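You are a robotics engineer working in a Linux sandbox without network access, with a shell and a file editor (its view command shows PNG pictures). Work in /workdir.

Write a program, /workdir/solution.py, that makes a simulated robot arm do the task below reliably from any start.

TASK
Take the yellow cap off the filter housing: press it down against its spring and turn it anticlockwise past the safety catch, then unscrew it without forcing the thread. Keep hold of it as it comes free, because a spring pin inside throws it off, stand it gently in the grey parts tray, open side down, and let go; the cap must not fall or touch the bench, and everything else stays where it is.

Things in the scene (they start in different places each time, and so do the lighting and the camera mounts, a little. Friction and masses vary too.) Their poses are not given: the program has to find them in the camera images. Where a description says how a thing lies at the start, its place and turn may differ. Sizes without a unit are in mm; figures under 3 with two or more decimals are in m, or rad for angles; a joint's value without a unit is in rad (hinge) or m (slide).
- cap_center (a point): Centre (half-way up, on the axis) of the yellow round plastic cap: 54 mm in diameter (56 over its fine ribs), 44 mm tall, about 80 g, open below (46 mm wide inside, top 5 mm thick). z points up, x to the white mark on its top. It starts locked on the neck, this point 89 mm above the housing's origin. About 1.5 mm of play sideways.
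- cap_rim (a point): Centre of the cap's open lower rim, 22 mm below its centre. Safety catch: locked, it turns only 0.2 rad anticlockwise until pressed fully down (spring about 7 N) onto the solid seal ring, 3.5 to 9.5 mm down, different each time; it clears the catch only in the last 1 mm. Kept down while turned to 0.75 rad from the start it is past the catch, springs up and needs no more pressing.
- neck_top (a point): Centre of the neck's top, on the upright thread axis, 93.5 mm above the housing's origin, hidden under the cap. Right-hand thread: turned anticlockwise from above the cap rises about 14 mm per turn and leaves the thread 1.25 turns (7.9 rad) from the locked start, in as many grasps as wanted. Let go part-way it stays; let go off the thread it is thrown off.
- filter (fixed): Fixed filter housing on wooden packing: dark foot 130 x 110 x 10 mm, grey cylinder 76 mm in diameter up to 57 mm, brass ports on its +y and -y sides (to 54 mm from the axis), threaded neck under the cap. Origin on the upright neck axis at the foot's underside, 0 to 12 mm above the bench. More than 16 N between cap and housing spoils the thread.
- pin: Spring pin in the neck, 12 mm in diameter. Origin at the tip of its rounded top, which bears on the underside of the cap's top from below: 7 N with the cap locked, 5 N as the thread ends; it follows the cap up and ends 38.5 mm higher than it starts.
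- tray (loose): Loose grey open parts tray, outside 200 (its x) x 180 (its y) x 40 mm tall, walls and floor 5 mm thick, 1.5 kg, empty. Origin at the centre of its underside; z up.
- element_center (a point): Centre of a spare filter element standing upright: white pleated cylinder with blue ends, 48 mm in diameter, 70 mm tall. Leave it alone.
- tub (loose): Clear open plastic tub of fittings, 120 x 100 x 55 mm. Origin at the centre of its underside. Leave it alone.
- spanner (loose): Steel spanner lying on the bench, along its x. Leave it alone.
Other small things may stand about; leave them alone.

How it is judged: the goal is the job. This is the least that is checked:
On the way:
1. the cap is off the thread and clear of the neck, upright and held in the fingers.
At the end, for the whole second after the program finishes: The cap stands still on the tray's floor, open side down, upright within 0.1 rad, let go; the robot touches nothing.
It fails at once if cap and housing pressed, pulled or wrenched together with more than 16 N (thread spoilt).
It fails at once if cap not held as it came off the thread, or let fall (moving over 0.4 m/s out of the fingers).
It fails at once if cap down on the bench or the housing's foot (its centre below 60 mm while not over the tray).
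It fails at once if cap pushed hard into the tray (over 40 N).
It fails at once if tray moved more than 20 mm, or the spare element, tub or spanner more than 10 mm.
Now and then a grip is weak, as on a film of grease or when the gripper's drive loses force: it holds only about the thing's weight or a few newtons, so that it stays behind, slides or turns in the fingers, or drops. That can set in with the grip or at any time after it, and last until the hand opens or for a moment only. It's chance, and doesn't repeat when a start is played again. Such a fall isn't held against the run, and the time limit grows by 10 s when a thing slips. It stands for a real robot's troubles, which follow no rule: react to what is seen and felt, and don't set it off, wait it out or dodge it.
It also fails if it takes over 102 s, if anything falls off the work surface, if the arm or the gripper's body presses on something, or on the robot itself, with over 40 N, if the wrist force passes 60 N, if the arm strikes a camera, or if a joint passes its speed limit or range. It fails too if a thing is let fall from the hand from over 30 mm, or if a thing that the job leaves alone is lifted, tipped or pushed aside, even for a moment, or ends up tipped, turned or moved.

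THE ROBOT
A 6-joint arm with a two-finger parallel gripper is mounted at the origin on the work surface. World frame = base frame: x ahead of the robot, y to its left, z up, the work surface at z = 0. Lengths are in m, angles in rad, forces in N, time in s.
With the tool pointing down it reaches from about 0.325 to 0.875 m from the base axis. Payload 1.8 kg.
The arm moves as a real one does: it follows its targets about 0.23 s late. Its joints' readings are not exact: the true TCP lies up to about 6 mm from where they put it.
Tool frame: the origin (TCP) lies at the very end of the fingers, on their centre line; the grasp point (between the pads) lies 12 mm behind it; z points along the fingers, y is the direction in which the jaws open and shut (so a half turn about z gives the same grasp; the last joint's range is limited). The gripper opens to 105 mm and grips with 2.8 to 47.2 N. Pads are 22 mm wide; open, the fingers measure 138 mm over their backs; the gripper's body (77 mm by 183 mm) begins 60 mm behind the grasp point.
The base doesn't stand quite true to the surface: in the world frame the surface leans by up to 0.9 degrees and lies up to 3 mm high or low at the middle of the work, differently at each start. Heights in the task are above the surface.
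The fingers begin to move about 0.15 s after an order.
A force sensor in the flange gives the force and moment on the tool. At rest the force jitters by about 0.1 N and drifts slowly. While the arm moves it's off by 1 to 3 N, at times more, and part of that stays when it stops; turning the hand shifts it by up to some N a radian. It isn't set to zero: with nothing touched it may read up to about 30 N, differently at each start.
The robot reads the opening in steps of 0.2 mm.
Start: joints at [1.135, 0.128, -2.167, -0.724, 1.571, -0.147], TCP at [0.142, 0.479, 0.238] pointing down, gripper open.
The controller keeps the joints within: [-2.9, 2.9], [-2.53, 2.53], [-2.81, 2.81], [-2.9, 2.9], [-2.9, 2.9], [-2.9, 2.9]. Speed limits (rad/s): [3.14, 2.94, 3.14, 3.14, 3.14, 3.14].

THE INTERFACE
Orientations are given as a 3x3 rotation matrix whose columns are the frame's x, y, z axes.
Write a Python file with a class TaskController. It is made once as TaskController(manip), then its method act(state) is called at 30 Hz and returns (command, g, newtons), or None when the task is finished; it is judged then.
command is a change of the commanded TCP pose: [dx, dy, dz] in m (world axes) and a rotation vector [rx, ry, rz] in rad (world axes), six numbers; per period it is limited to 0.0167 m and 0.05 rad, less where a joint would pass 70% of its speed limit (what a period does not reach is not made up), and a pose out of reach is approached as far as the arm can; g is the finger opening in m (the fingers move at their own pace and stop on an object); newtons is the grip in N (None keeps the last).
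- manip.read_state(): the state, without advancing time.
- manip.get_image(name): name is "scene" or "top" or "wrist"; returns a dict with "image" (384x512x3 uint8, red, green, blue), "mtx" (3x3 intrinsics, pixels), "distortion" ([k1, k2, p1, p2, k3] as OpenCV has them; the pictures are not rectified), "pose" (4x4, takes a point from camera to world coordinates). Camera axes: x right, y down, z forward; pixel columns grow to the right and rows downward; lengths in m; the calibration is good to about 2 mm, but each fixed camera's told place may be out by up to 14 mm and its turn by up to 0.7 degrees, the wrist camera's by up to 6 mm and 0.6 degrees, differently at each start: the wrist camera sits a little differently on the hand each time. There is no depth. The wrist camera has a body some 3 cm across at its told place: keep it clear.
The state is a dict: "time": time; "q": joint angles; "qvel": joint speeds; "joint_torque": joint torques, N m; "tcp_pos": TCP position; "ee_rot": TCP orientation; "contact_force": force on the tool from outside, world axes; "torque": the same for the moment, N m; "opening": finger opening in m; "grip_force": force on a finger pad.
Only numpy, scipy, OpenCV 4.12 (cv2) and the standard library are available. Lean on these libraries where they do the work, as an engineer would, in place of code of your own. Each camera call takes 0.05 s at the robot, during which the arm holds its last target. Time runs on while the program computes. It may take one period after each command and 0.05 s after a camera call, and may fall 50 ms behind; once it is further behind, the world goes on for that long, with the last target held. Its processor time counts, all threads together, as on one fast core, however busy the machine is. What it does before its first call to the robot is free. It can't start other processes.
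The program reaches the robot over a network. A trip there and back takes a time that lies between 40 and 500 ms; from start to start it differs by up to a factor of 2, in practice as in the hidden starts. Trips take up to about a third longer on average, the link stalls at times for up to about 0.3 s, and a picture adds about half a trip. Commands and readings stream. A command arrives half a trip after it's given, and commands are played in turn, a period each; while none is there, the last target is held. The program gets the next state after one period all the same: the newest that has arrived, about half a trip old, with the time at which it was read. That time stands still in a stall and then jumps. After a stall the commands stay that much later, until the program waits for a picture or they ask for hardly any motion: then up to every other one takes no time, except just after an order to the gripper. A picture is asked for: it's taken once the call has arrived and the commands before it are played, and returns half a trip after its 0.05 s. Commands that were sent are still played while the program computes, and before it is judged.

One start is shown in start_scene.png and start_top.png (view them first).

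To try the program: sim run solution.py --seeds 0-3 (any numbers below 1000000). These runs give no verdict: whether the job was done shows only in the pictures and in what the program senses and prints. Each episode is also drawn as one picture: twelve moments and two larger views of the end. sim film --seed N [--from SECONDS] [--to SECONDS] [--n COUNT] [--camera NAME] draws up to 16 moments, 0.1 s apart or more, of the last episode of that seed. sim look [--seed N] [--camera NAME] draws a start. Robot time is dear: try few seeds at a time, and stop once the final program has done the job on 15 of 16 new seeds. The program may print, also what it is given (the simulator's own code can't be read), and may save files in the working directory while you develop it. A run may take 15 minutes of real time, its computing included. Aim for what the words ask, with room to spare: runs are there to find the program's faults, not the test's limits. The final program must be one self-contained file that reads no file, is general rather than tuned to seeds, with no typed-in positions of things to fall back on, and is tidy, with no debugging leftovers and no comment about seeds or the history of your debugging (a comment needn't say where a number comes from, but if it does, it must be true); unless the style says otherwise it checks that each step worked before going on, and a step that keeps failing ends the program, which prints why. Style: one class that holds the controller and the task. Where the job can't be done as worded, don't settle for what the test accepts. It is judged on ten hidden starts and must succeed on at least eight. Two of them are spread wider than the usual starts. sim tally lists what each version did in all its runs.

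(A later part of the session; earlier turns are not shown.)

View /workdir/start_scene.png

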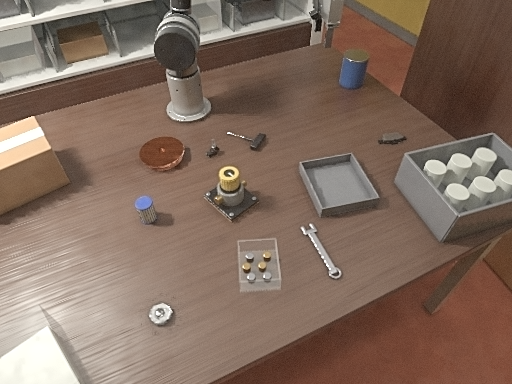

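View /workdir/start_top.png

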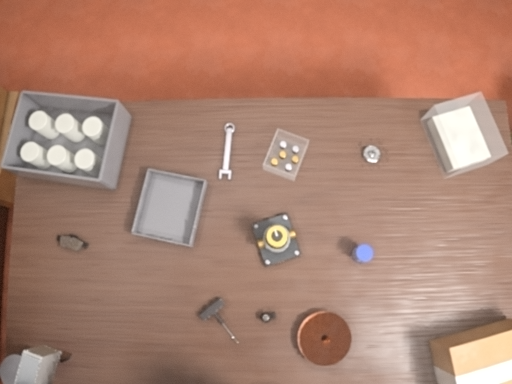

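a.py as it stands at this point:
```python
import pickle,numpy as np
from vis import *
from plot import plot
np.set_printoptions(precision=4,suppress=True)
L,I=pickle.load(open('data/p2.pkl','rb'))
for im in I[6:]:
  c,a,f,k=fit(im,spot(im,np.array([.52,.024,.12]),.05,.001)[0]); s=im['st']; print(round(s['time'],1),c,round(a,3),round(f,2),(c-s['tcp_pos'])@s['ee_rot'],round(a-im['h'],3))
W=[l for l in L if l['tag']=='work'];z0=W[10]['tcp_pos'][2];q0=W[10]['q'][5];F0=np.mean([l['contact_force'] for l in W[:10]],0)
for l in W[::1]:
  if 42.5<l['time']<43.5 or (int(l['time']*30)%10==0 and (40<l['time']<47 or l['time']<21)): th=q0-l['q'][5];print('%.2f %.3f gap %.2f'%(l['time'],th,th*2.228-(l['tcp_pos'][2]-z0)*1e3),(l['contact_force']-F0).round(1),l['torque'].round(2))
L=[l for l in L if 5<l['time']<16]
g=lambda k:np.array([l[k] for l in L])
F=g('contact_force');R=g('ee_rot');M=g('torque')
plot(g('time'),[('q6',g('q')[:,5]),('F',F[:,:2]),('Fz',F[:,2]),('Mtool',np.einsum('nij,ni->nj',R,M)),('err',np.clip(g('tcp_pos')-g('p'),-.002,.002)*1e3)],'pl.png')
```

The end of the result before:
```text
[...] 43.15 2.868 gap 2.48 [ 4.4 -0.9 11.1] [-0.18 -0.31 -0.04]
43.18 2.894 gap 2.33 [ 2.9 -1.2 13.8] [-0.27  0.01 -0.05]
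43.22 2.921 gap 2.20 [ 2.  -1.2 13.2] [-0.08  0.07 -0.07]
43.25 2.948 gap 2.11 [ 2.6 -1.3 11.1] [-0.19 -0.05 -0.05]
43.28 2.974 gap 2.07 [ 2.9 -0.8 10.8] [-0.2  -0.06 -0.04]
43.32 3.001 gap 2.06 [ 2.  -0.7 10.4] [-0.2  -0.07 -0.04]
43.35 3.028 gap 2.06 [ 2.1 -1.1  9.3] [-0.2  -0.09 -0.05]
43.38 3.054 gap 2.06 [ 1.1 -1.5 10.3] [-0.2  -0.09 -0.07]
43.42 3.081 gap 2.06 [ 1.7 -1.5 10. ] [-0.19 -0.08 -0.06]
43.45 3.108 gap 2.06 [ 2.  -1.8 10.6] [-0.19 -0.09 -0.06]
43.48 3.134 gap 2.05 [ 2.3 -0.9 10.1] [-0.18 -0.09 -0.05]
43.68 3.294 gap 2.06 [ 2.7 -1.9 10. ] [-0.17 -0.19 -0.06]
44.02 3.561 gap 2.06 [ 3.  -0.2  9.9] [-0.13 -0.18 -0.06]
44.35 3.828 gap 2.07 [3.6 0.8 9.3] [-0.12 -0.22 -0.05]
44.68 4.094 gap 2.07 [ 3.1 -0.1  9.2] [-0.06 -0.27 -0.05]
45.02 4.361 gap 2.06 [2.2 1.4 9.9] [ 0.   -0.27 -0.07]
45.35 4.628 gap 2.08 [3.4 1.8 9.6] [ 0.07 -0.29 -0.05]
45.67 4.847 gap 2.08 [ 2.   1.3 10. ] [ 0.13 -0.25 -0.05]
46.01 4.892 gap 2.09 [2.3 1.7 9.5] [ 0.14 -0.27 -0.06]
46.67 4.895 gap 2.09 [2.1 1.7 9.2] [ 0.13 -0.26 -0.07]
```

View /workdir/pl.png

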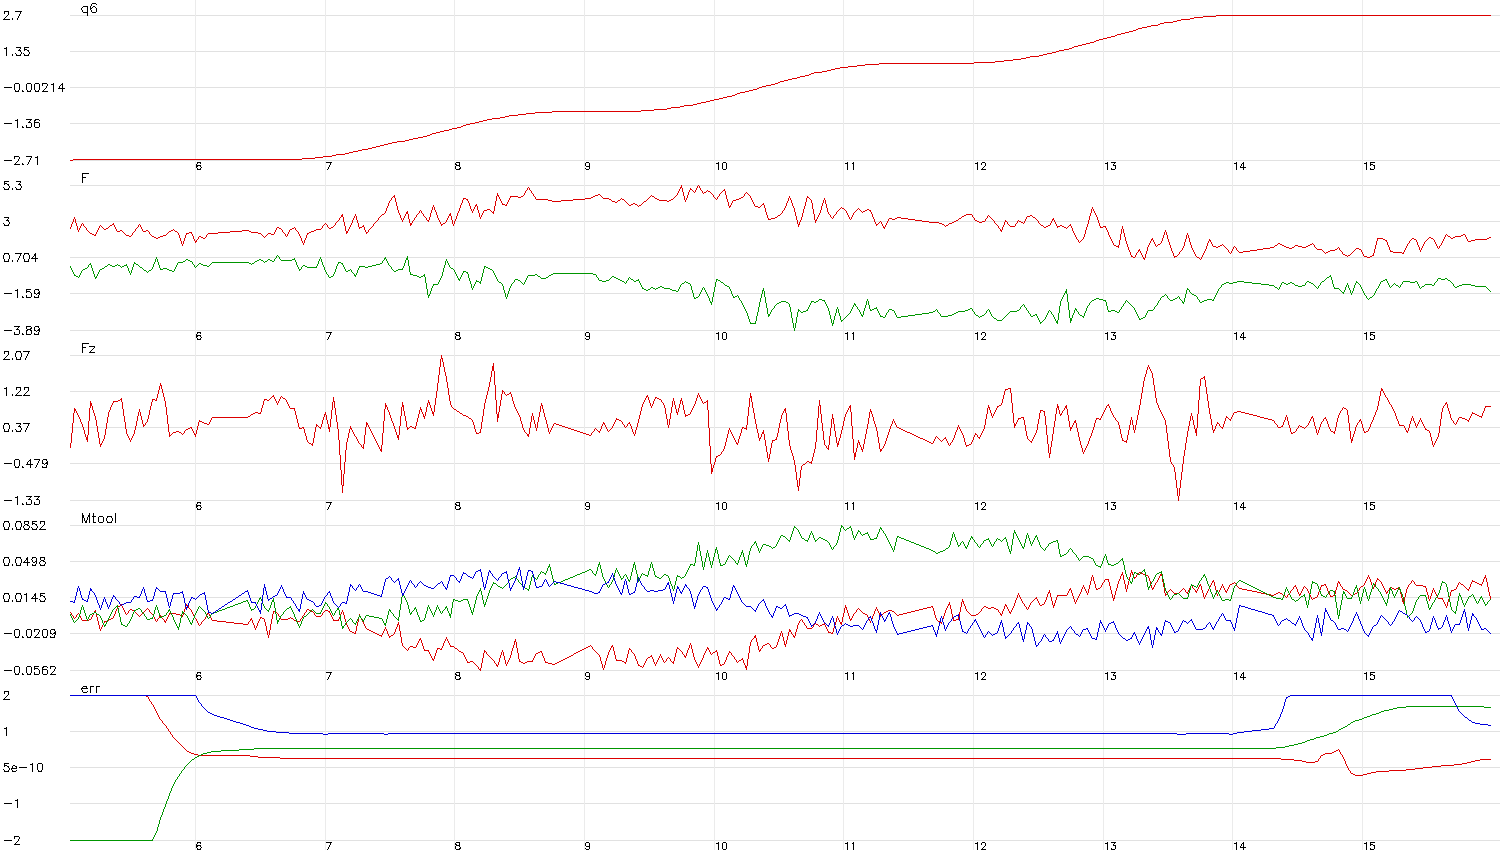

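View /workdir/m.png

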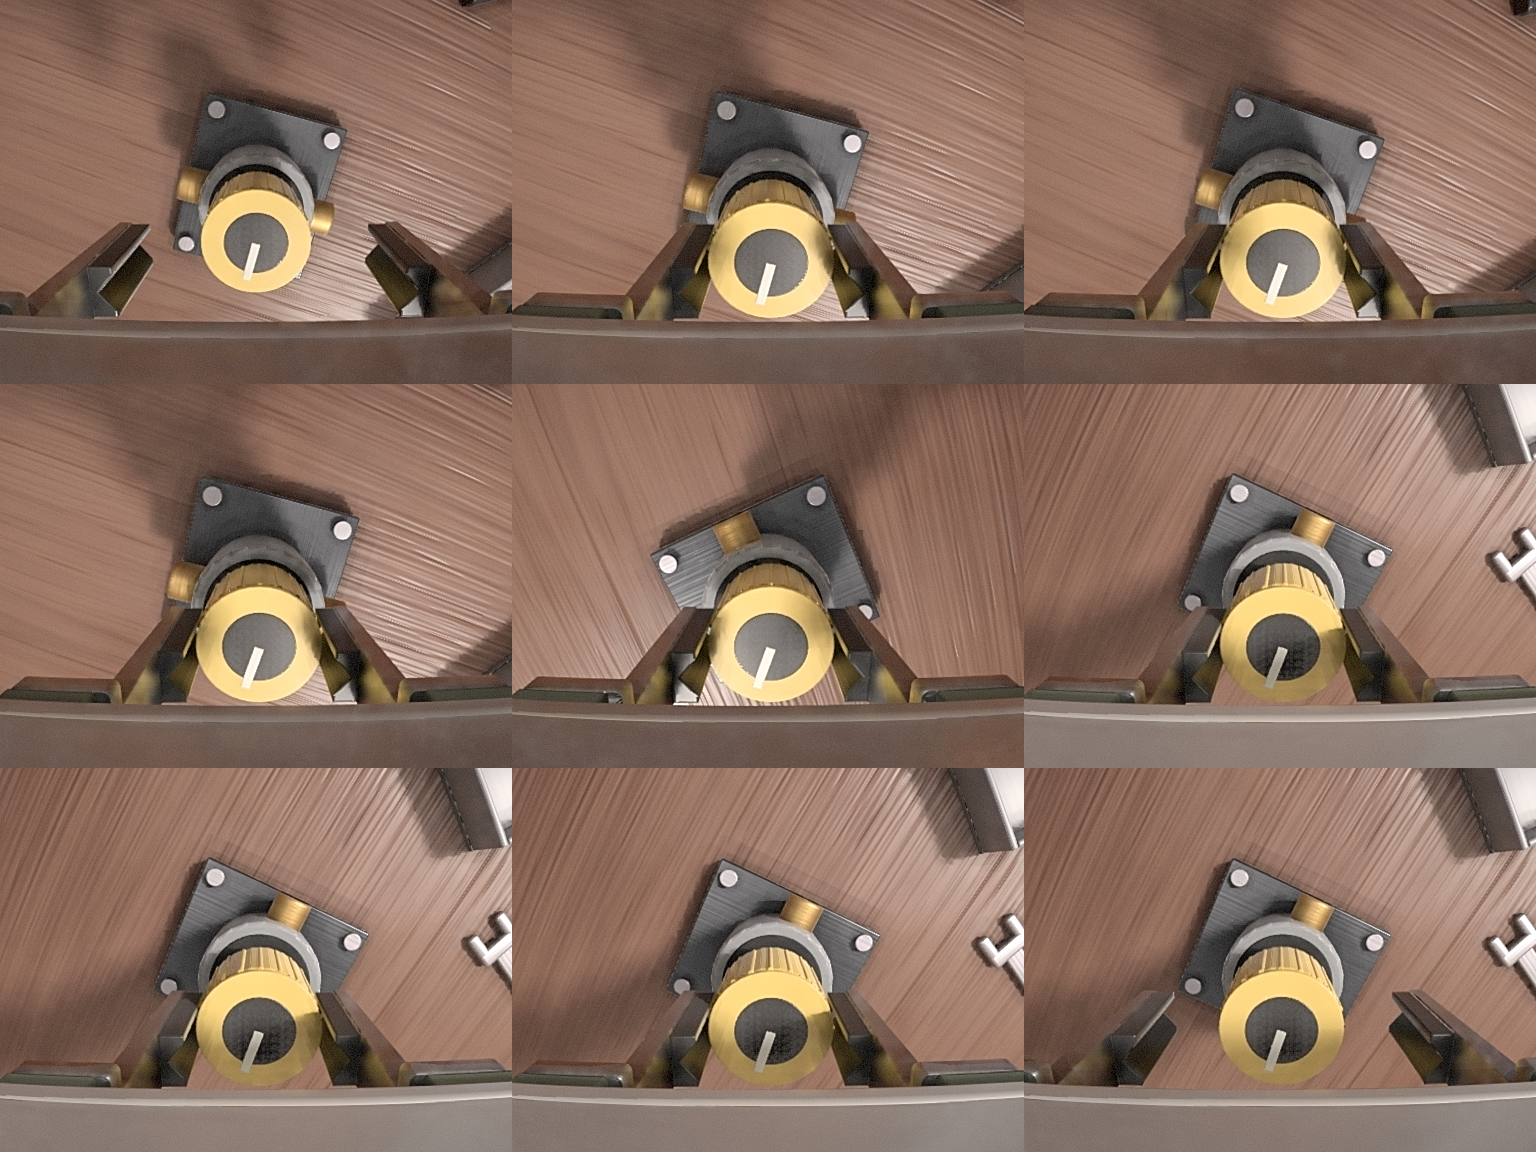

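```bash
cd /workdir; cat > solution.py <<'E'
"""Take the safety cap off the filter housing and stand it in the parts tray.

The task is written as generators that yield one robot command per control period.

The arm is stiff and its joints stick, so the cap is kept off the thread's flanks: the hand
carries the spring pin's load and leads the cap through the middle of the thread's play.
That load is also the test of the grip, as it vanishes when the cap slips.
"""
from collections import deque

import cv2
import numpy as np
from scipy.optimize import least_squares
from scipy.spatial.transform import Rotation


class TaskController:
    DT = 1 / 30
    UP = np.array([0.0, 0.0, 1.0])

    # Robot. Links are (height + i * reach) in the arm's plane with all joints at zero.
    LINKS = np.array([0.3937, 0.3212, 0.2037 + 0.2162j])
    REACH = (0.325, 0.875)
    WRIST_RANGE = 2.78      # the last joint is used from + to - this
    SENSOR_LEVER = 0.17     # from the force sensor to the cap
    OPEN, AJAR, SHUT = 0.105, 0.080, 0.030
    GRIP_MIN, GRIP_SOFT, GRIP_TURN, GRIP_CARRY = 2.8, 5.0, 14.0, 30.0

    # Cap and thread. Turns are anticlockwise from the locked start.
    CAP_RADIUS, CAP_HEIGHT = 0.027, 0.044
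    DISC_RADIUS = 0.0156    # the dark disc on the cap's top
    LOCKED_TOP = 0.117      # height of the locked cap's top on packing of middle thickness
    GRASP_DEPTH = 0.024     # fingertips below the cap's top
    LEAD = 0.014 / (2 * np.pi)
    MID_PLAY = 0.001        # the cap is led this far below the flank that the pin pushes it to
    PAST_CATCH = 0.87
    LOWER_FLANK = 2.2       # soon after this turn the thread bounds the cap from below too
    REGRASP = 3.4
    LAST_RELEASE = 7.65     # beyond this turn the cap is never let go over the housing
    OFF_THREAD = 8.1
    LAST_TURN = 8.4
    LIFT = 0.078            # from the thread's end to clear of the extended pin

    TRAY_SIZE = (0.200, 0.180)
    TRAY_HEIGHT, TRAY_FLOOR = 0.040, 0.005

    def __init__(self, manip):
        self.manip = manip
        self.state = manip.read_state()
        self.fresh = True
        self.history = deque(maxlen=600)    # time, last joint, TCP height, force up, tool moment

        # The commanded pose: straight down at `heading`, then leaning by `pitch` in the arm's plane.
        self.pos = np.array(self.state["tcp_pos"], float)
        self.heading = np.arctan2(self.state["ee_rot"][1][0], self.state["ee_rot"][0][0])
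        self.pitch = 0.0
        self.rot = self._orientation()
        self.opening, self.grip = self.OPEN, self.GRIP_TURN

        self.trip = 0.0                     # network round trip
        self.bias = np.zeros((4, 4))        # force sensor's offset as a series in the last joint
        self.axis = self.tray = None        # where the TCP must read to be on the neck, over the tray
        self.locked_top = self.locked_mark = None
        self.top = None                     # cap's top as last seen
        self.turn = 0.0                     # cap's turn as last seen
        self.turn_at_wrist_zero = self.turn_at_heading_zero = self.flank_at_turn_zero = None
        self.steps = self._task()

    def act(self, state):
        self.fresh = not self.history or state["time"] > self.history[-1][0]
        self.state = state
        if self.fresh:
            moment = np.transpose(state["ee_rot"]) @ state["torque"]
            self.history.append(np.r_[state["time"], state["q"][5], state["tcp_pos"][2],
                                      state["contact_force"][2], moment])
        try:
            return next(self.steps, None)
        except RuntimeError as error:
            print(f"Stopped at {state['time']:.1f} s: {error}")
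            return None

    # ------------------------------------------------------------------ the task

    def _task(self):
        yield from self._survey()
        yield from self._unscrew()
        yield from self._lift_off()
        yield from self._stand_in_tray()
        self._report("the cap stands in the tray")

    def _report(self, text):
        print(f"{self.state['time']:5.1f} s: {text}")

    def _survey(self):
        """Find cap and tray from above, then the neck's axis with the wrist camera."""
        picture = self._picture("top")
        middle = np.array([np.mean(self.REACH), 0.0, self.LOCKED_TOP])
        rough, score = self._spot_cap(picture, middle, 0.4, 0.002)
        if score < 15:
            raise RuntimeError("the top camera shows no yellow cap")
        tray = self._find_tray(picture)

        hover = rough + 0.045 * self.UP
        wrists = np.linspace(-self.WRIST_RANGE, self.WRIST_RANGE, 4)
        yield from self._move(hover + 0.04 * self.UP, self._heading_for(wrists[0], hover))
        yield from self._move(hover, speed=0.1)
        self.top = rough
        yield from self._require_cap()
        self.pos = np.array(self.state["tcp_pos"], float)

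        # A camera that sits off its told place makes the cap seem to circle as the hand turns.
        # The centre of that circle is where the hand's own axis meets the cap.
        self.history.clear()
        over = self.top + 0.005 * self.UP
        headings, places = [], []
        for wrist in wrists[1:]:
            yield from self._move(over, self._heading_for(wrist, over), speed=0.1)
            mark = yield from self._require_cap()
            headings.append(self.heading)
            places.append(complex(*self.top[:2]))
        circle = np.c_[np.ones(len(places)), np.exp(1j * np.array(headings))]
        fit = np.linalg.lstsq(circle, places, rcond=None)[0]
        if np.abs(circle @ fit - places).max() > 0.0015:
            raise RuntimeError("the wrist camera's views of the cap disagree")
        self.axis = np.array([fit[0].real, fit[0].imag])
        self.tray = tray + self.axis - rough[:2]
        self.locked_top, self.locked_mark = self.top[2], mark

        samples = np.array(self.history)
        self.bias = np.linalg.lstsq(self._bias_terms(samples[:, 1]), samples[:, 3:], rcond=None)[0]

    def _unscrew(self):
        """Grasp and turn until the cap is off the thread; it is then still held."""
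        for _ in range(7):
            rise = self.top[2] - self.locked_top
            caught = self.turn < 0.5 or rise < -0.0005
            goal = self.REGRASP if self.turn < self.REGRASP - 0.3 else self.LAST_TURN
            held = yield from self._grasp_on_neck(caught)
            if held and caught:
                held = (yield from self._press()) and (yield from self._pass_catch())
            if held:
                yield from self._follow_thread(goal)
            yield from self._read_turn()
            self._report(f"cap turned {self.turn:.2f} rad")
            if self.turn > self.LAST_RELEASE:
                yield from self._leave_thread()
                return
            yield from self._release_on_neck()
        raise RuntimeError("the cap is still on the thread after seven grasps")

    def _grasp_on_neck(self, caught):
        """Take the cap, arriving in the direction of the next move so that the joints have no slack."""
        depth = self.top[2] - self.GRASP_DEPTH
        spare_turn = self.LAST_TURN + 0.7 - self.turn
        wrist = min(self.WRIST_RANGE, spare_turn - self.WRIST_RANGE)
        heading = self._heading_for(wrist, self.axis)
        place = np.r_[self.axis, depth]
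        if caught:
            if self.pos[2] < depth + 0.01:
                yield from self._move(place + 0.012 * self.UP, heading, speed=0.05)
            yield from self._move(place, heading, speed=0.05)
        else:
            run_up = 0.005
            lean = -self._lean_per_rise() * (run_up + 0.006)
            yield from self._move(place - run_up * self.UP, heading, lean, speed=0.05)
            for _ in range(15):
                yield from self._rise(run_up / 15)
        yield from self._wait_until(
            lambda: np.linalg.norm(self.state["tcp_pos"][:2] - self.axis) < 0.0005
            and abs(self.state["tcp_pos"][2] - depth) < 0.0006, 2.0)
        if self.turn == 0.0:
            self.locked_mark = yield from self._require_cap()
            self.locked_top = self.top[2]
        else:
            yield from self._read_turn()
        self._zero_sensor()
        held = yield from self._close(self.GRIP_TURN)

        held_down = self.locked_top + self.LEAD * self.turn - self.top[2] if caught else 0.0
        flank = self.state["tcp_pos"][2] + (held_down if held_down > 0.0015 else 0.0)
        self.flank_at_turn_zero = flank - self.LEAD * self.turn
        self.turn_at_wrist_zero = self.turn + self.state["q"][5]
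        self.turn_at_heading_zero = self.turn - self.heading
        return held

    def _press(self):
        """Press the cap down until the load rises above the spring's: it is then on the seal ring."""
        step = np.clip(0.00024 / (self.trip + 0.15), 0.0004, 0.0009) * self.DT
        start = self.state["tcp_pos"][2]
        loads = []
        for _ in range(int(0.02 / step)):
            travel = start - self.state["tcp_pos"][2]
            load = self._load(3)
            loads.append(load)
            spring = np.clip(np.median(loads[-60:-12]), 5.0, 8.0) if travel > 0.002 else 7.0
            stalled = self.history[-7][2] - self.history[-1][2] < 3.5 * step
            if load > spring + (1.8 if stalled else 3.5):
                break
            if travel > 0.0115 or (travel > 0.002 and self._load(6) < 3.5):
                self._report("the cap slips in the fingers when pressed")
                return False
            if self._jammed():
                self._report("the cap jams when pressed")
                return False
            yield from self._rise(-step if self.fresh else 0.0)
        else:
            raise RuntimeError("the arm does not press the cap down")
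        # Taking the target back stops the arm at once, and joint friction holds it there.
        for _ in range(2):
            yield from self._rise(0.0006)
        yield from self._hold(0.3 + self.trip)
        self._report(f"cap pressed {travel * 1000:.1f} mm with {self._load(5):.1f} N")
        return self._load(5) > spring + 0.5

    def _pass_catch(self):
        """Turn the cap past the catch while it is down."""
        rate = 0.0
        while (left := self.PAST_CATCH - self._turn_ordered()) > 0:
            if self._load(5) < 3.0 or self._jammed():
                self._report("the cap did not stay down for the catch")
                return False
            rate = min(rate + 0.8 * self.DT, 0.5)
            yield from self._rise(0.0, min(rate * self.DT, left + 1e-6))
        return (yield from self._wait_until(lambda: self._turn_read() > self.PAST_CATCH - 0.08, 1.5))

    def _follow_thread(self, goal):
        """Turn to `goal`, rising in the middle of the thread's play; stop on a slip or a jam."""
        first = self._turn_ordered()
        goal = min(goal, self.turn_at_wrist_zero + self.WRIST_RANGE + 0.07)
        turns, heights = [first], [self.pos[2]]
        rate = 0.0
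        while (left := goal - turns[-1]) > 0:
            turn, height = self._turn_read(), self.state["tcp_pos"][2]
            gap = self.flank_at_turn_zero + self.LEAD * turn - height
            load = self._load(6)
            loaded = turn > first + 0.4
            if (loaded and self._load(9) < 1.8) or load < -4.0:
                self._report("the cap slips in the fingers on the thread")
                return
            if load > 15.0 or self._jammed():
                self._report("the cap jams on the thread")
                return
            low = turn > self.LOWER_FLANK and load > 8.0
            if low:
                self.flank_at_turn_zero += 0.0008 * self.DT
            elif loaded and load < 3.0:
                self.flank_at_turn_zero -= 0.0005 * self.DT

            if gap > self.MID_PLAY + 0.0006 or low:
                wanted = 0.1 if turns[-1] > self.LOWER_FLANK else 0.4
            else:
                wanted = 0.8 if loaded else 0.45
            wanted = min(wanted, np.sqrt(2.0 * left) + 0.05)
            rate += np.clip(wanted - rate, -4.0 * self.DT, 1.5 * self.DT)
            advance = min(rate * self.DT, left + 1e-6)

            # The turn tells which command the arm has got to, whatever the delay,
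            # and so how far friction makes its height lag.
            lag = np.interp(turn, turns, heights) - height
            target = self.flank_at_turn_zero + self.LEAD * (turns[-1] + advance) - self.MID_PLAY + lag
            yield from self._rise(np.clip(target - self.pos[2], 0.0, 0.005 * self.DT), advance)
            turns.append(turns[-1] + advance)
            heights.append(self.pos[2])

    def _release_on_neck(self):
        """Hand the spring's load back to the thread gently, and open."""
        under_catch = 0.2 < self.turn < 0.75
        gap = self.locked_top + self.LEAD * self.turn - self.top[2]
        if gap > 0.003 and not under_catch:
            goal = self.state["tcp_pos"][2] + gap - 0.0015
            for _ in range(3):
                left = goal - self.state["tcp_pos"][2]
                if left < 0.0007 or self._load(5) < 3.0:
                    break
                for _ in range(20):
                    yield from self._rise(left / 20)
                yield from self._hold(0.4 + self.trip)
        # Once unloaded the arm closes on its target, so put that where the arm is.
        lag = self.state["tcp_pos"][2] - self.pos[2]
        for _ in range(4):
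            yield from self._rise(lag / 4)
        for self.grip in np.geomspace(self.grip, self.GRIP_MIN, 20):
            yield from self._hold(self.DT)
        yield from self._hold(0.1)
        yield from self._open(self.AJAR)
        yield from self._read_turn()

    def _leave_thread(self):
        """Make sure that the held cap is off the thread, turning on if it fell behind the hand."""
        self.grip = self.GRIP_CARRY
        for _ in range(3):
            if self.turn > self.OFF_THREAD:
                return
            behind = self._turn_ordered() - self.turn
            self.turn_at_heading_zero -= behind
            self.turn_at_wrist_zero -= behind
            self.flank_at_turn_zero = self.state["tcp_pos"][2] - self.LEAD * self.turn
            if self._load(6) > 2.5:
                self.flank_at_turn_zero += self.MID_PLAY
            yield from self._follow_thread(self.LAST_TURN)
            yield from self._read_turn()
        if self.turn <= self.OFF_THREAD:
            raise RuntimeError("the cap does not follow the hand off the thread's end")

    def _lift_off(self):
        """Lift the cap straight up, slowly while it is on the neck, until it is clear of the pin."""
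        start = self.pos[2]
        while (risen := self.pos[2] - start) < 0.011:
            if self._load(4) < -5.0:
                yield from self._rise(-0.002)
                raise RuntimeError("the cap holds on to the neck")
            yield from self._rise(min(0.002 + 2.0 * risen, 0.015) * self.DT)
        yield from self._move(np.r_[self.axis, start + self.LIFT], speed=0.08)

    def _stand_in_tray(self):
        """Carry the cap over, feel for the tray's floor, let go and check from above."""
        wrist = np.clip(self.state["q"][5], -2.0, 2.0)
        yield from self._move(np.r_[self.tray, self.pos[2]], self._heading_for(wrist, self.tray), speed=0.25)
        yield from self._move(np.r_[self.tray, self.TRAY_HEIGHT + 0.035], speed=0.2)
        depth = yield from self._depth_in_hand()
        if depth is None:
            raise RuntimeError("the cap fell out of the hand")
        touch = self.TRAY_FLOOR + self.CAP_HEIGHT - depth
        yield from self._move(np.r_[self.tray, max(touch, self.TRAY_FLOOR) + 0.016], speed=0.08)

        # A soft grip lets the cap slide, which limits the force when it lands.
        # Where the fingertips could reach the floor themselves the hand only creeps.
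        self.grip = self.GRIP_SOFT
        yield from self._hold(0.5 + self.trip)
        self._zero_sensor()
        landed = yield from self._feel_down(self.TRAY_FLOOR + 0.012, 0.007)
        if not landed:
            slid = yield from self._depth_in_hand()
            landed = slid is None or slid > depth + 0.003
        if not landed and not (yield from self._feel_down(self.TRAY_FLOOR - 0.012, 0.002)):
            raise RuntimeError("the cap does not reach the tray's floor")
        yield from self._hold(0.2)
        yield from self._open(self.AJAR)
        self.top = np.r_[self.tray, self.TRAY_FLOOR + self.CAP_HEIGHT]
        yield from self._move(self.top + 0.04 * self.UP, speed=0.12)
        yield from self._require_cap()
        if np.linalg.norm(self.top[:2] - self.tray) > 0.06:
            raise RuntimeError("the cap is not where it was put")

    def _feel_down(self, lowest, speed):
        while self.pos[2] > lowest:
            if self._load(4) > 2.5:
                yield from self._step(self.pos + speed * 0.2 * self.UP, self.heading, self.pitch)
                return True
            yield from self._step(self.pos - speed * self.DT * self.UP, self.heading, self.pitch)
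        yield from self._hold(0.3 + self.trip)
        return self._load(4) > 2.5

    # ------------------------------------------------------------------ motion

    def _orientation(self):
        azimuth = self.state["q"][0]
        across = np.array([-np.sin(azimuth), np.cos(azimuth), 0.0])
        return Rotation.from_rotvec(self.pitch * across) * Rotation.from_euler("xz", [np.pi, self.heading])

    def _heading_for(self, wrist, place):
        """The heading at which the last joint is at `wrist` with the TCP over `place`."""
        tcp, base = self.state["tcp_pos"], self.state["q"][0]
        sideways = tcp[1] * np.cos(base) - tcp[0] * np.sin(base)
        return np.arctan2(place[1], place[0]) - np.arcsin(sideways / np.hypot(place[0], place[1])) - wrist

    def _step(self, pos, heading, pitch):
        shift, before = pos - self.pos, self.rot
        self.pos, self.heading, self.pitch = pos, heading, pitch
        self.rot = self._orientation()
        yield np.r_[shift, (self.rot * before.inv()).as_rotvec()], self.opening, float(self.grip)

    def _hold(self, seconds):
        for _ in range(max(1, round(seconds / self.DT))):
            yield from self._step(self.pos, self.heading, self.pitch)

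    def _wait_until(self, condition, seconds):
        for _ in range(round(seconds / self.DT)):
            if condition():
                return True
            yield from self._hold(self.DT)
        return False

    def _move(self, pos, heading=None, pitch=0.0, speed=0.35):
        """Move in a straight line with smooth ramps."""
        start = np.r_[self.pos, self.heading, self.pitch]
        way = np.r_[pos, self.heading if heading is None else heading, pitch] - start
        cruise = max(np.linalg.norm(way[:3]) / speed, abs(way[3]) / 1.35, 0.1)
        pace = np.convolve(np.ones(int(np.ceil(cruise / self.DT))), np.hanning(17)[1:-1])
        for share in np.cumsum(pace) / pace.sum():
            point = start + share * way
            yield from self._step(point[:3], point[3], point[4])

    def _lean_per_rise(self):
        """How much the tool pitches per metre when shoulder and wrist alone raise it straight up."""
        _, shoulder, elbow, wrist = self.state["q"][:4]
        sweeps = 1j * self.LINKS * np.exp(1j * np.cumsum([shoulder, -elbow, wrist]))
        by_joint = np.array([sweeps.sum(), sweeps[2]])
        return np.linalg.solve([by_joint.real, by_joint.imag], [1.0, 0.0]).sum()

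    def _rise(self, height, turn=0.0):
        """One period along the neck's axis. The elbow is left out: under load it would stick,
        and the hand would drift sideways."""
        yield from self._step(self.pos + height * self.UP, self.heading + turn,
                              self.pitch + height * self._lean_per_rise())

    def _close(self, newtons):
        self.opening, self.grip = self.SHUT, newtons
        yield from self._wait_until(lambda: self._holding() and self.state["grip_force"] > 0.7 * newtons,
                                    1.0 + self.trip)
        yield from self._hold(0.15)
        return self._holding()

    def _open(self, opening):
        self.opening = opening
        if not (yield from self._wait_until(lambda: self.state["opening"] > opening - 0.01, 2.5)):
            raise RuntimeError("the fingers do not open")

    # ------------------------------------------------------------------ touch

    def _holding(self):
        return abs(self.state["opening"] - 2 * self.CAP_RADIUS) < 0.005

    def _turn_ordered(self):
        return self.turn_at_heading_zero + self.heading

    def _turn_read(self):
        return self.turn_at_wrist_zero - self.state["q"][5]

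    @staticmethod
    def _bias_terms(wrist):
        return np.c_[np.ones_like(wrist), wrist, np.cos(wrist), np.sin(wrist)]

    def _felt(self, count):
        """Upward force and tool moments over the last readings, less the sensor's offset."""
        samples = np.array([self.history[-i] for i in range(1, count + 1)])
        return np.mean(samples[:, 3:] - self._bias_terms(samples[:, 1]) @ self.bias, axis=0)

    def _zero_sensor(self):
        self.bias[0] += self._felt(8)

    def _load(self, count):
        return self._felt(count)[0]

    def _jammed(self):
        moment = self._felt(3)[1:]
        return abs(moment[2]) > 0.25 or np.hypot(*moment[:2]) > 8.0 * self.SENSOR_LEVER

    # ------------------------------------------------------------------ sight

    def _picture(self, camera):
        """Take a picture; the wait for it, one and a half trips, tells the network's delay."""
        before = self.manip.read_state()["time"]
        picture = self.manip.get_image(camera)
        self.state = self.manip.read_state()
        trip = np.clip((self.state["time"] - before - 0.05) / 1.5, 0.04, 0.7)
        self.trip = 0.7 * self.trip + 0.3 * trip if self.trip else trip
        return picture

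    def _look(self, guess):
        """Let the arm settle and look for the cap's top near `guess`. Returns the mark's heading."""
        yield from self._hold(0.4)
        for _ in range(2):
            picture = self._picture("wrist")
            eye = picture["pose"][:3, 3]
            for scale in (1.0, 0.84, 1.16):
                centre, score = self._spot_cap(picture, eye + scale * (guess - eye), 0.075, 0.0015)
                found = self._fit_cap(picture, centre) if score > 15 else None
                if found:
                    self.top, mark = found
                    return mark
            yield from self._hold(0.2)
        return None

    def _require_cap(self):
        mark = yield from self._look(self.top)
        if mark is None:
            raise RuntimeError("the wrist camera does not see the cap's top")
        return mark

    def _read_turn(self):
        """Read the cap's turn from its mark; its height tells the whole turns."""
        self.top = self.pos + self.GRASP_DEPTH * self.UP
        mark = yield from self._require_cap()
        by_height = max(self.top[2] - self.locked_top, 0.0) / self.LEAD
        self.turn = by_height + (mark - self.locked_mark - by_height + np.pi) % (2 * np.pi) - np.pi

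    def _depth_in_hand(self):
        """How far the cap's top is above the fingertips, or None if it is not in the hand."""
        mark = yield from self._look(self.pos + self.GRASP_DEPTH * self.UP)
        if mark is None or not self._holding():
            return None
        return self.top[2] - self.state["tcp_pos"][2]

    @staticmethod
    def _sample(picture, points):
        """The picture's colours at a two-dimensional array of world points."""
        pose, mtx = picture["pose"], picture["mtx"]
        k1, k2, _, _, k3 = picture["distortion"]
        local = (points - pose[:3, 3]) @ pose[:3, :3]
        flat = local[..., :2] / np.maximum(local[..., 2:], 1e-3)
        r2 = np.minimum(np.sum(flat ** 2, axis=-1, keepdims=True), 1.5)
        pixels = flat * (1 + r2 * (k1 + r2 * (k2 + r2 * k3))) * np.diag(mtx)[:2] + mtx[:2, 2]
        return cv2.remap(picture["image"], pixels.astype(np.float32), None, cv2.INTER_LINEAR).astype(np.float32)

    @staticmethod
    def _grid(half, pitch):
        side = np.arange(-round(half / pitch), round(half / pitch) + 1) * pitch
        x, y = np.meshgrid(side, side, indexing="ij")
        return np.stack([x, y, np.zeros_like(x)], axis=-1)

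    @staticmethod
    def _mean_over(mask):
        return (mask / mask.sum()).astype(np.float32)

    def _spot_cap(self, picture, around, half, pitch):
        """The best match for the cap's yellow ring on the level plane through `around`, and its score."""
        points = around + self._grid(half, pitch)
        rgb = self._sample(picture, points)
        yellow = np.minimum(rgb[..., 0], rgb[..., 1]) - rgb[..., 2]
        radius = np.linalg.norm(self._grid(0.035, pitch), axis=-1)
        kernel = (self._mean_over((radius > self.DISC_RADIUS) & (radius < self.CAP_RADIUS))
                  - 0.6 * self._mean_over(radius < self.DISC_RADIUS - 0.003)
                  - 0.4 * self._mean_over((radius > 0.030) & (radius < 0.035)))
        score = cv2.filter2D(yellow, -1, kernel)
        best = np.unravel_index(score.argmax(), score.shape)
        return points[best], score[best]

    def _fit_cap(self, picture, centre):
        """Fit the dark disc's edge: its size gives the distance. Returns centre and mark, or None."""
        eye = picture["pose"][:3, 3]
        angles = np.radians(np.arange(0, 360, 2))
        rays = np.c_[np.cos(angles), np.sin(angles), np.zeros_like(angles)]
        for band in (0.005, 0.003):
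            radii = self.DISC_RADIUS + np.arange(-band, band, 0.0001)
            rgb = self._sample(picture, centre + rays[:, None] * radii[:, None])
            slope = np.gradient(cv2.GaussianBlur(rgb[..., 0] + rgb[..., 1], (9, 1), 0), axis=1)
            edge = rays[:, :2] * radii[slope.argmax(axis=1), None]
            fit = least_squares(lambda c: np.hypot(*(edge - c[:2]).T) - c[2], [0, 0, self.DISC_RADIUS],
                                loss="cauchy", f_scale=0.0002, x_scale=0.001)
            centre = eye + (centre + np.r_[fit.x[:2], 0] - eye) * self.DISC_RADIUS / fit.x[2]
        if np.mean(np.abs(fit.fun) < 0.0004) < 0.55:
            return None
        blue = self._sample(picture, centre + rays[:, None] * np.linspace(0.005, 0.013, 16)[:, None])[..., 2]
        line = blue.mean(axis=1)
        line -= (np.roll(line, 18) + np.roll(line, -18)) / 2
        line = cv2.GaussianBlur(np.tile(line, 3)[None], (0, 0), 3)[0, len(line):-len(line)]
        weight = np.clip(line - 0.6 * line.max(), 0, None)
        return centre, np.arctan2(weight @ rays[:, 1], weight @ rays[:, 0])

    def _find_tray(self, picture):
        """The centre of the tray-sized rectangle that is greyer than its surroundings on all four sides."""
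        pitch = 0.005
        points = np.array([np.mean(self.REACH), 0.0, self.TRAY_HEIGHT / 2]) + self._grid(0.7, pitch)
        rgb = cv2.blur(self._sample(picture, points), (2, 2))
        colour = (rgb.max(axis=-1) - rgb.min(axis=-1)) / (rgb.max(axis=-1) + 10)
        grey = np.clip((0.24 - colour) / 0.16, 0, 1)
        distance = np.hypot(points[..., 0], points[..., 1])
        reachable = (distance > self.REACH[0]) & (distance < self.REACH[1])
        local = self._grid(0.16, pitch)
        half = np.array(self.TRAY_SIZE) / 2
        best_score, best_place = 0.0, None
        for yaw in np.radians(np.arange(0, 180, 7.5)):
            along = local @ Rotation.from_euler("z", yaw).as_matrix()[:, :2]
            sides = []
            for axis in (0, 1):
                beside = np.abs(along[..., 1 - axis]) < half[1 - axis]
                for sign in (1, -1):
                    out = sign * along[..., axis] - half[axis]
                    kernel = (self._mean_over(beside & (out > -0.025) & (out < 0))
                              - self._mean_over(beside & (out > 0.004) & (out < 0.025)))
                    sides.append(cv2.filter2D(grey, -1, kernel))
            filled = cv2.filter2D(grey, -1, self._mean_over(np.all(np.abs(along) < half, axis=-1)))
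            score = (np.mean(sides, axis=0) + np.min(sides, axis=0)) / 2 * filled * reachable
            index = np.unravel_index(score.argmax(), score.shape)
            if score[index] > best_score:
                best_score, best_place = score[index], points[index][:2]
        if best_score < 0.2:
            raise RuntimeError("the top camera shows no tray")
        return best_place
E
for i in $(seq 14 37); do sim look --seed $i --camera top >/dev/null; done; ls pics
cat > t_tray.py <<'E'
import pickle,glob,time,cv2,numpy as np,re,vis
src=open('solution.py').read().replace("return best_place","return best_place,best_score");exec(src)
L,I=pickle.load(open('data/p2.pkl','rb'));im0=I[0]
c=TaskController.__new__(TaskController);out=[]
for f in sorted(glob.glob('pics/look_*.png'),key=lambda f:int(re.findall(r'\d+',f)[0]))[2:]:
    b=cv2.imread(f);im=dict(im0,image=b[...,::-1].copy());t=time.time()
    p,s=c._find_tray(im);t=time.time()-t;q,k=c._spot_cap(im,np.array([.6,0,.117]),.4,.002)
    print(f,p.round(2),round(float(s),2),q.round(2),round(float(k)),round(t,2))
    for x in (np.r_[p,.02],q): cv2.drawMarker(b,tuple(vis.project(im,x).astype(int).tolist()),(0,0,255),0,14,2)
    out.append(b[80:340,60:460])
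out=out[:36];cv2.imwrite('m.png',cv2.resize(np.vstack([np.hstack(out[i*6:i*6+6]) for i in range(len(out)//6)]),None,fx=.75,fy=.75))
E
python3 t_tray.py
```

View /workdir/m.png

```text
film_3_2.png
film_4_2.png
film_5_3.png
look_1.png
look_10.png
look_11.png
look_12.png
look_13.png
look_14.png
look_15.png
look_16.png
look_17.png
look_18.png
look_19.png
look_2.png
look_20.png
look_21.png
look_22.png
look_23.png
look_24.png
look_25.png
look_26.png
look_27.png
look_28.png
look_29.png
look_3.png
look_30.png
look_31.png
look_32.png
look_33.png
look_34.png
look_35.png
look_36.png
look_37.png
look_38.png
look_4.png
look_5.png
look_6.png
look_7.png
look_8.png
look_9.png
pics/look_3.png [ 0.61 -0.22] 0.93 [ 0.51 -0.03  0.12] 48 0.42
pics/look_4.png [0.61 0.32] 0.69 [0.53 0.02 0.12] 43 0.38
pics/look_5.png [ 0.57 -0.29] 0.9 [0.47 0.1  0.12] 44 0.39
pics/look_6.png [ 0.5  -0.32] 0.82 [0.53 0.05 0.12] 49 0.38
pics/look_7.png [ 0.46 -0.22] 0.69 [0.49 0.   0.12] 45 0.39
pics/look_8.png [0.59 0.27] 0.84 [0.43 0.   0.12] 49 0.38
pics/look_9.png [ 0.46 -0.33] 0.93 [0.47 0.07 0.12] 49 0.39
pics/look_10.png [ 0.6  -0.33] 0.9 [ 0.53 -0.01  0.12] 46 0.38
pics/look_11.png [ 0.6 -0.3] 0.83 [ 0.47 -0.09  0.12] 46 0.38
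pics/look_12.png [0.4  0.34] 0.92 [ 0.45 -0.01  0.12] 50 0.39
pics/look_13.png [ 0.46 -0.35] 0.41 [0.47 0.06 0.12] 50 0.38
pics/look_14.png [ 0.48 -0.18] 0.84 [0.42 0.1  0.12] 44 0.4
pics/look_15.png [ 0.62 -0.16] 0.43 [0.5  0.07 0.12] 45 0.4
pics/look_16.png [ 0.43 -0.3 ] 0.88 [0.52 0.03 0.12] 43 0.4
pics/look_17.png [0.56 0.2 ] 0.89 [ 0.49 -0.01  0.12] 49 0.42
pics/look_18.png [ 0.45 -0.26] 0.89 [ 0.53 -0.04  0.12] 45 0.4
pics/look_19.png [ 0.62 -0.3 ] 0.87 [0.5  0.02 0.12] 47 0.39
pics/look_20.png [0.57 0.32] 0.83 [0.47 0.06 0.12] 43 0.42
pics/look_21.png [ 0.51 -0.2 ] 0.75 [0.48 0.02 0.12] 47 0.42
pics/look_22.png [ 0.39 -0.18] 0.85 [0.52 0.01 0.12] 44 0.42
pics/look_23.png [0.53 0.34] 0.6 [ 0.48 -0.03  0.12] 47 0.44
pics/look_24.png [ 0.62 -0.24] 0.56 [0.53 0.02 0.12] 45 0.47
pics/look_25.png [ 0.57 -0.32] 0.85 [ 0.47 -0.02  0.12] 50 0.44
pics/look_26.png [0.46 0.27] 0.94 [ 0.48 -0.04  0.12] 41 0.42
pics/look_27.png [ 0.46 -0.24] 0.76 [ 0.5  -0.02  0.12] 44 0.42
pics/look_28.png [ 0.4  -0.26] 0.88 [ 0.53 -0.02  0.12] 46 0.39
pics/look_29.png [ 0.6  -0.22] 0.7 [0.51 0.14 0.12] 41 0.39
pics/look_30.png [0.4  0.28] 0.7 [ 0.45 -0.01  0.12] 50 0.4
pics/look_31.png [ 0.48 -0.32] 0.66 [0.45 0.   0.12] 49 0.4
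pics/look_32.png [0.51 0.32] 0.94 [0.51 0.01 0.12] 48 0.4
pics/look_33.png [0.64 0.34] 0.56 [0.48 0.02 0.12] 52 0.39
pics/look_34.png [0.6  0.32] 0.82 [0.51 0.06 0.12] 51 0.42
pics/look_35.png [ 0.42 -0.28] 0.77 [0.44 0.05 0.12] 43 0.41
pics/look_36.png [0.42 0.34] 0.87 [ 0.47 -0.1   0.12] 46 0.39
pics/look_37.png [ 0.43 -0.33] 0.92 [ 0.57 -0.02  0.12] 45 0.39
pics/look_38.png [0.34 0.22] 0.74 [0.5  0.01 0.12] 51 0.4
```

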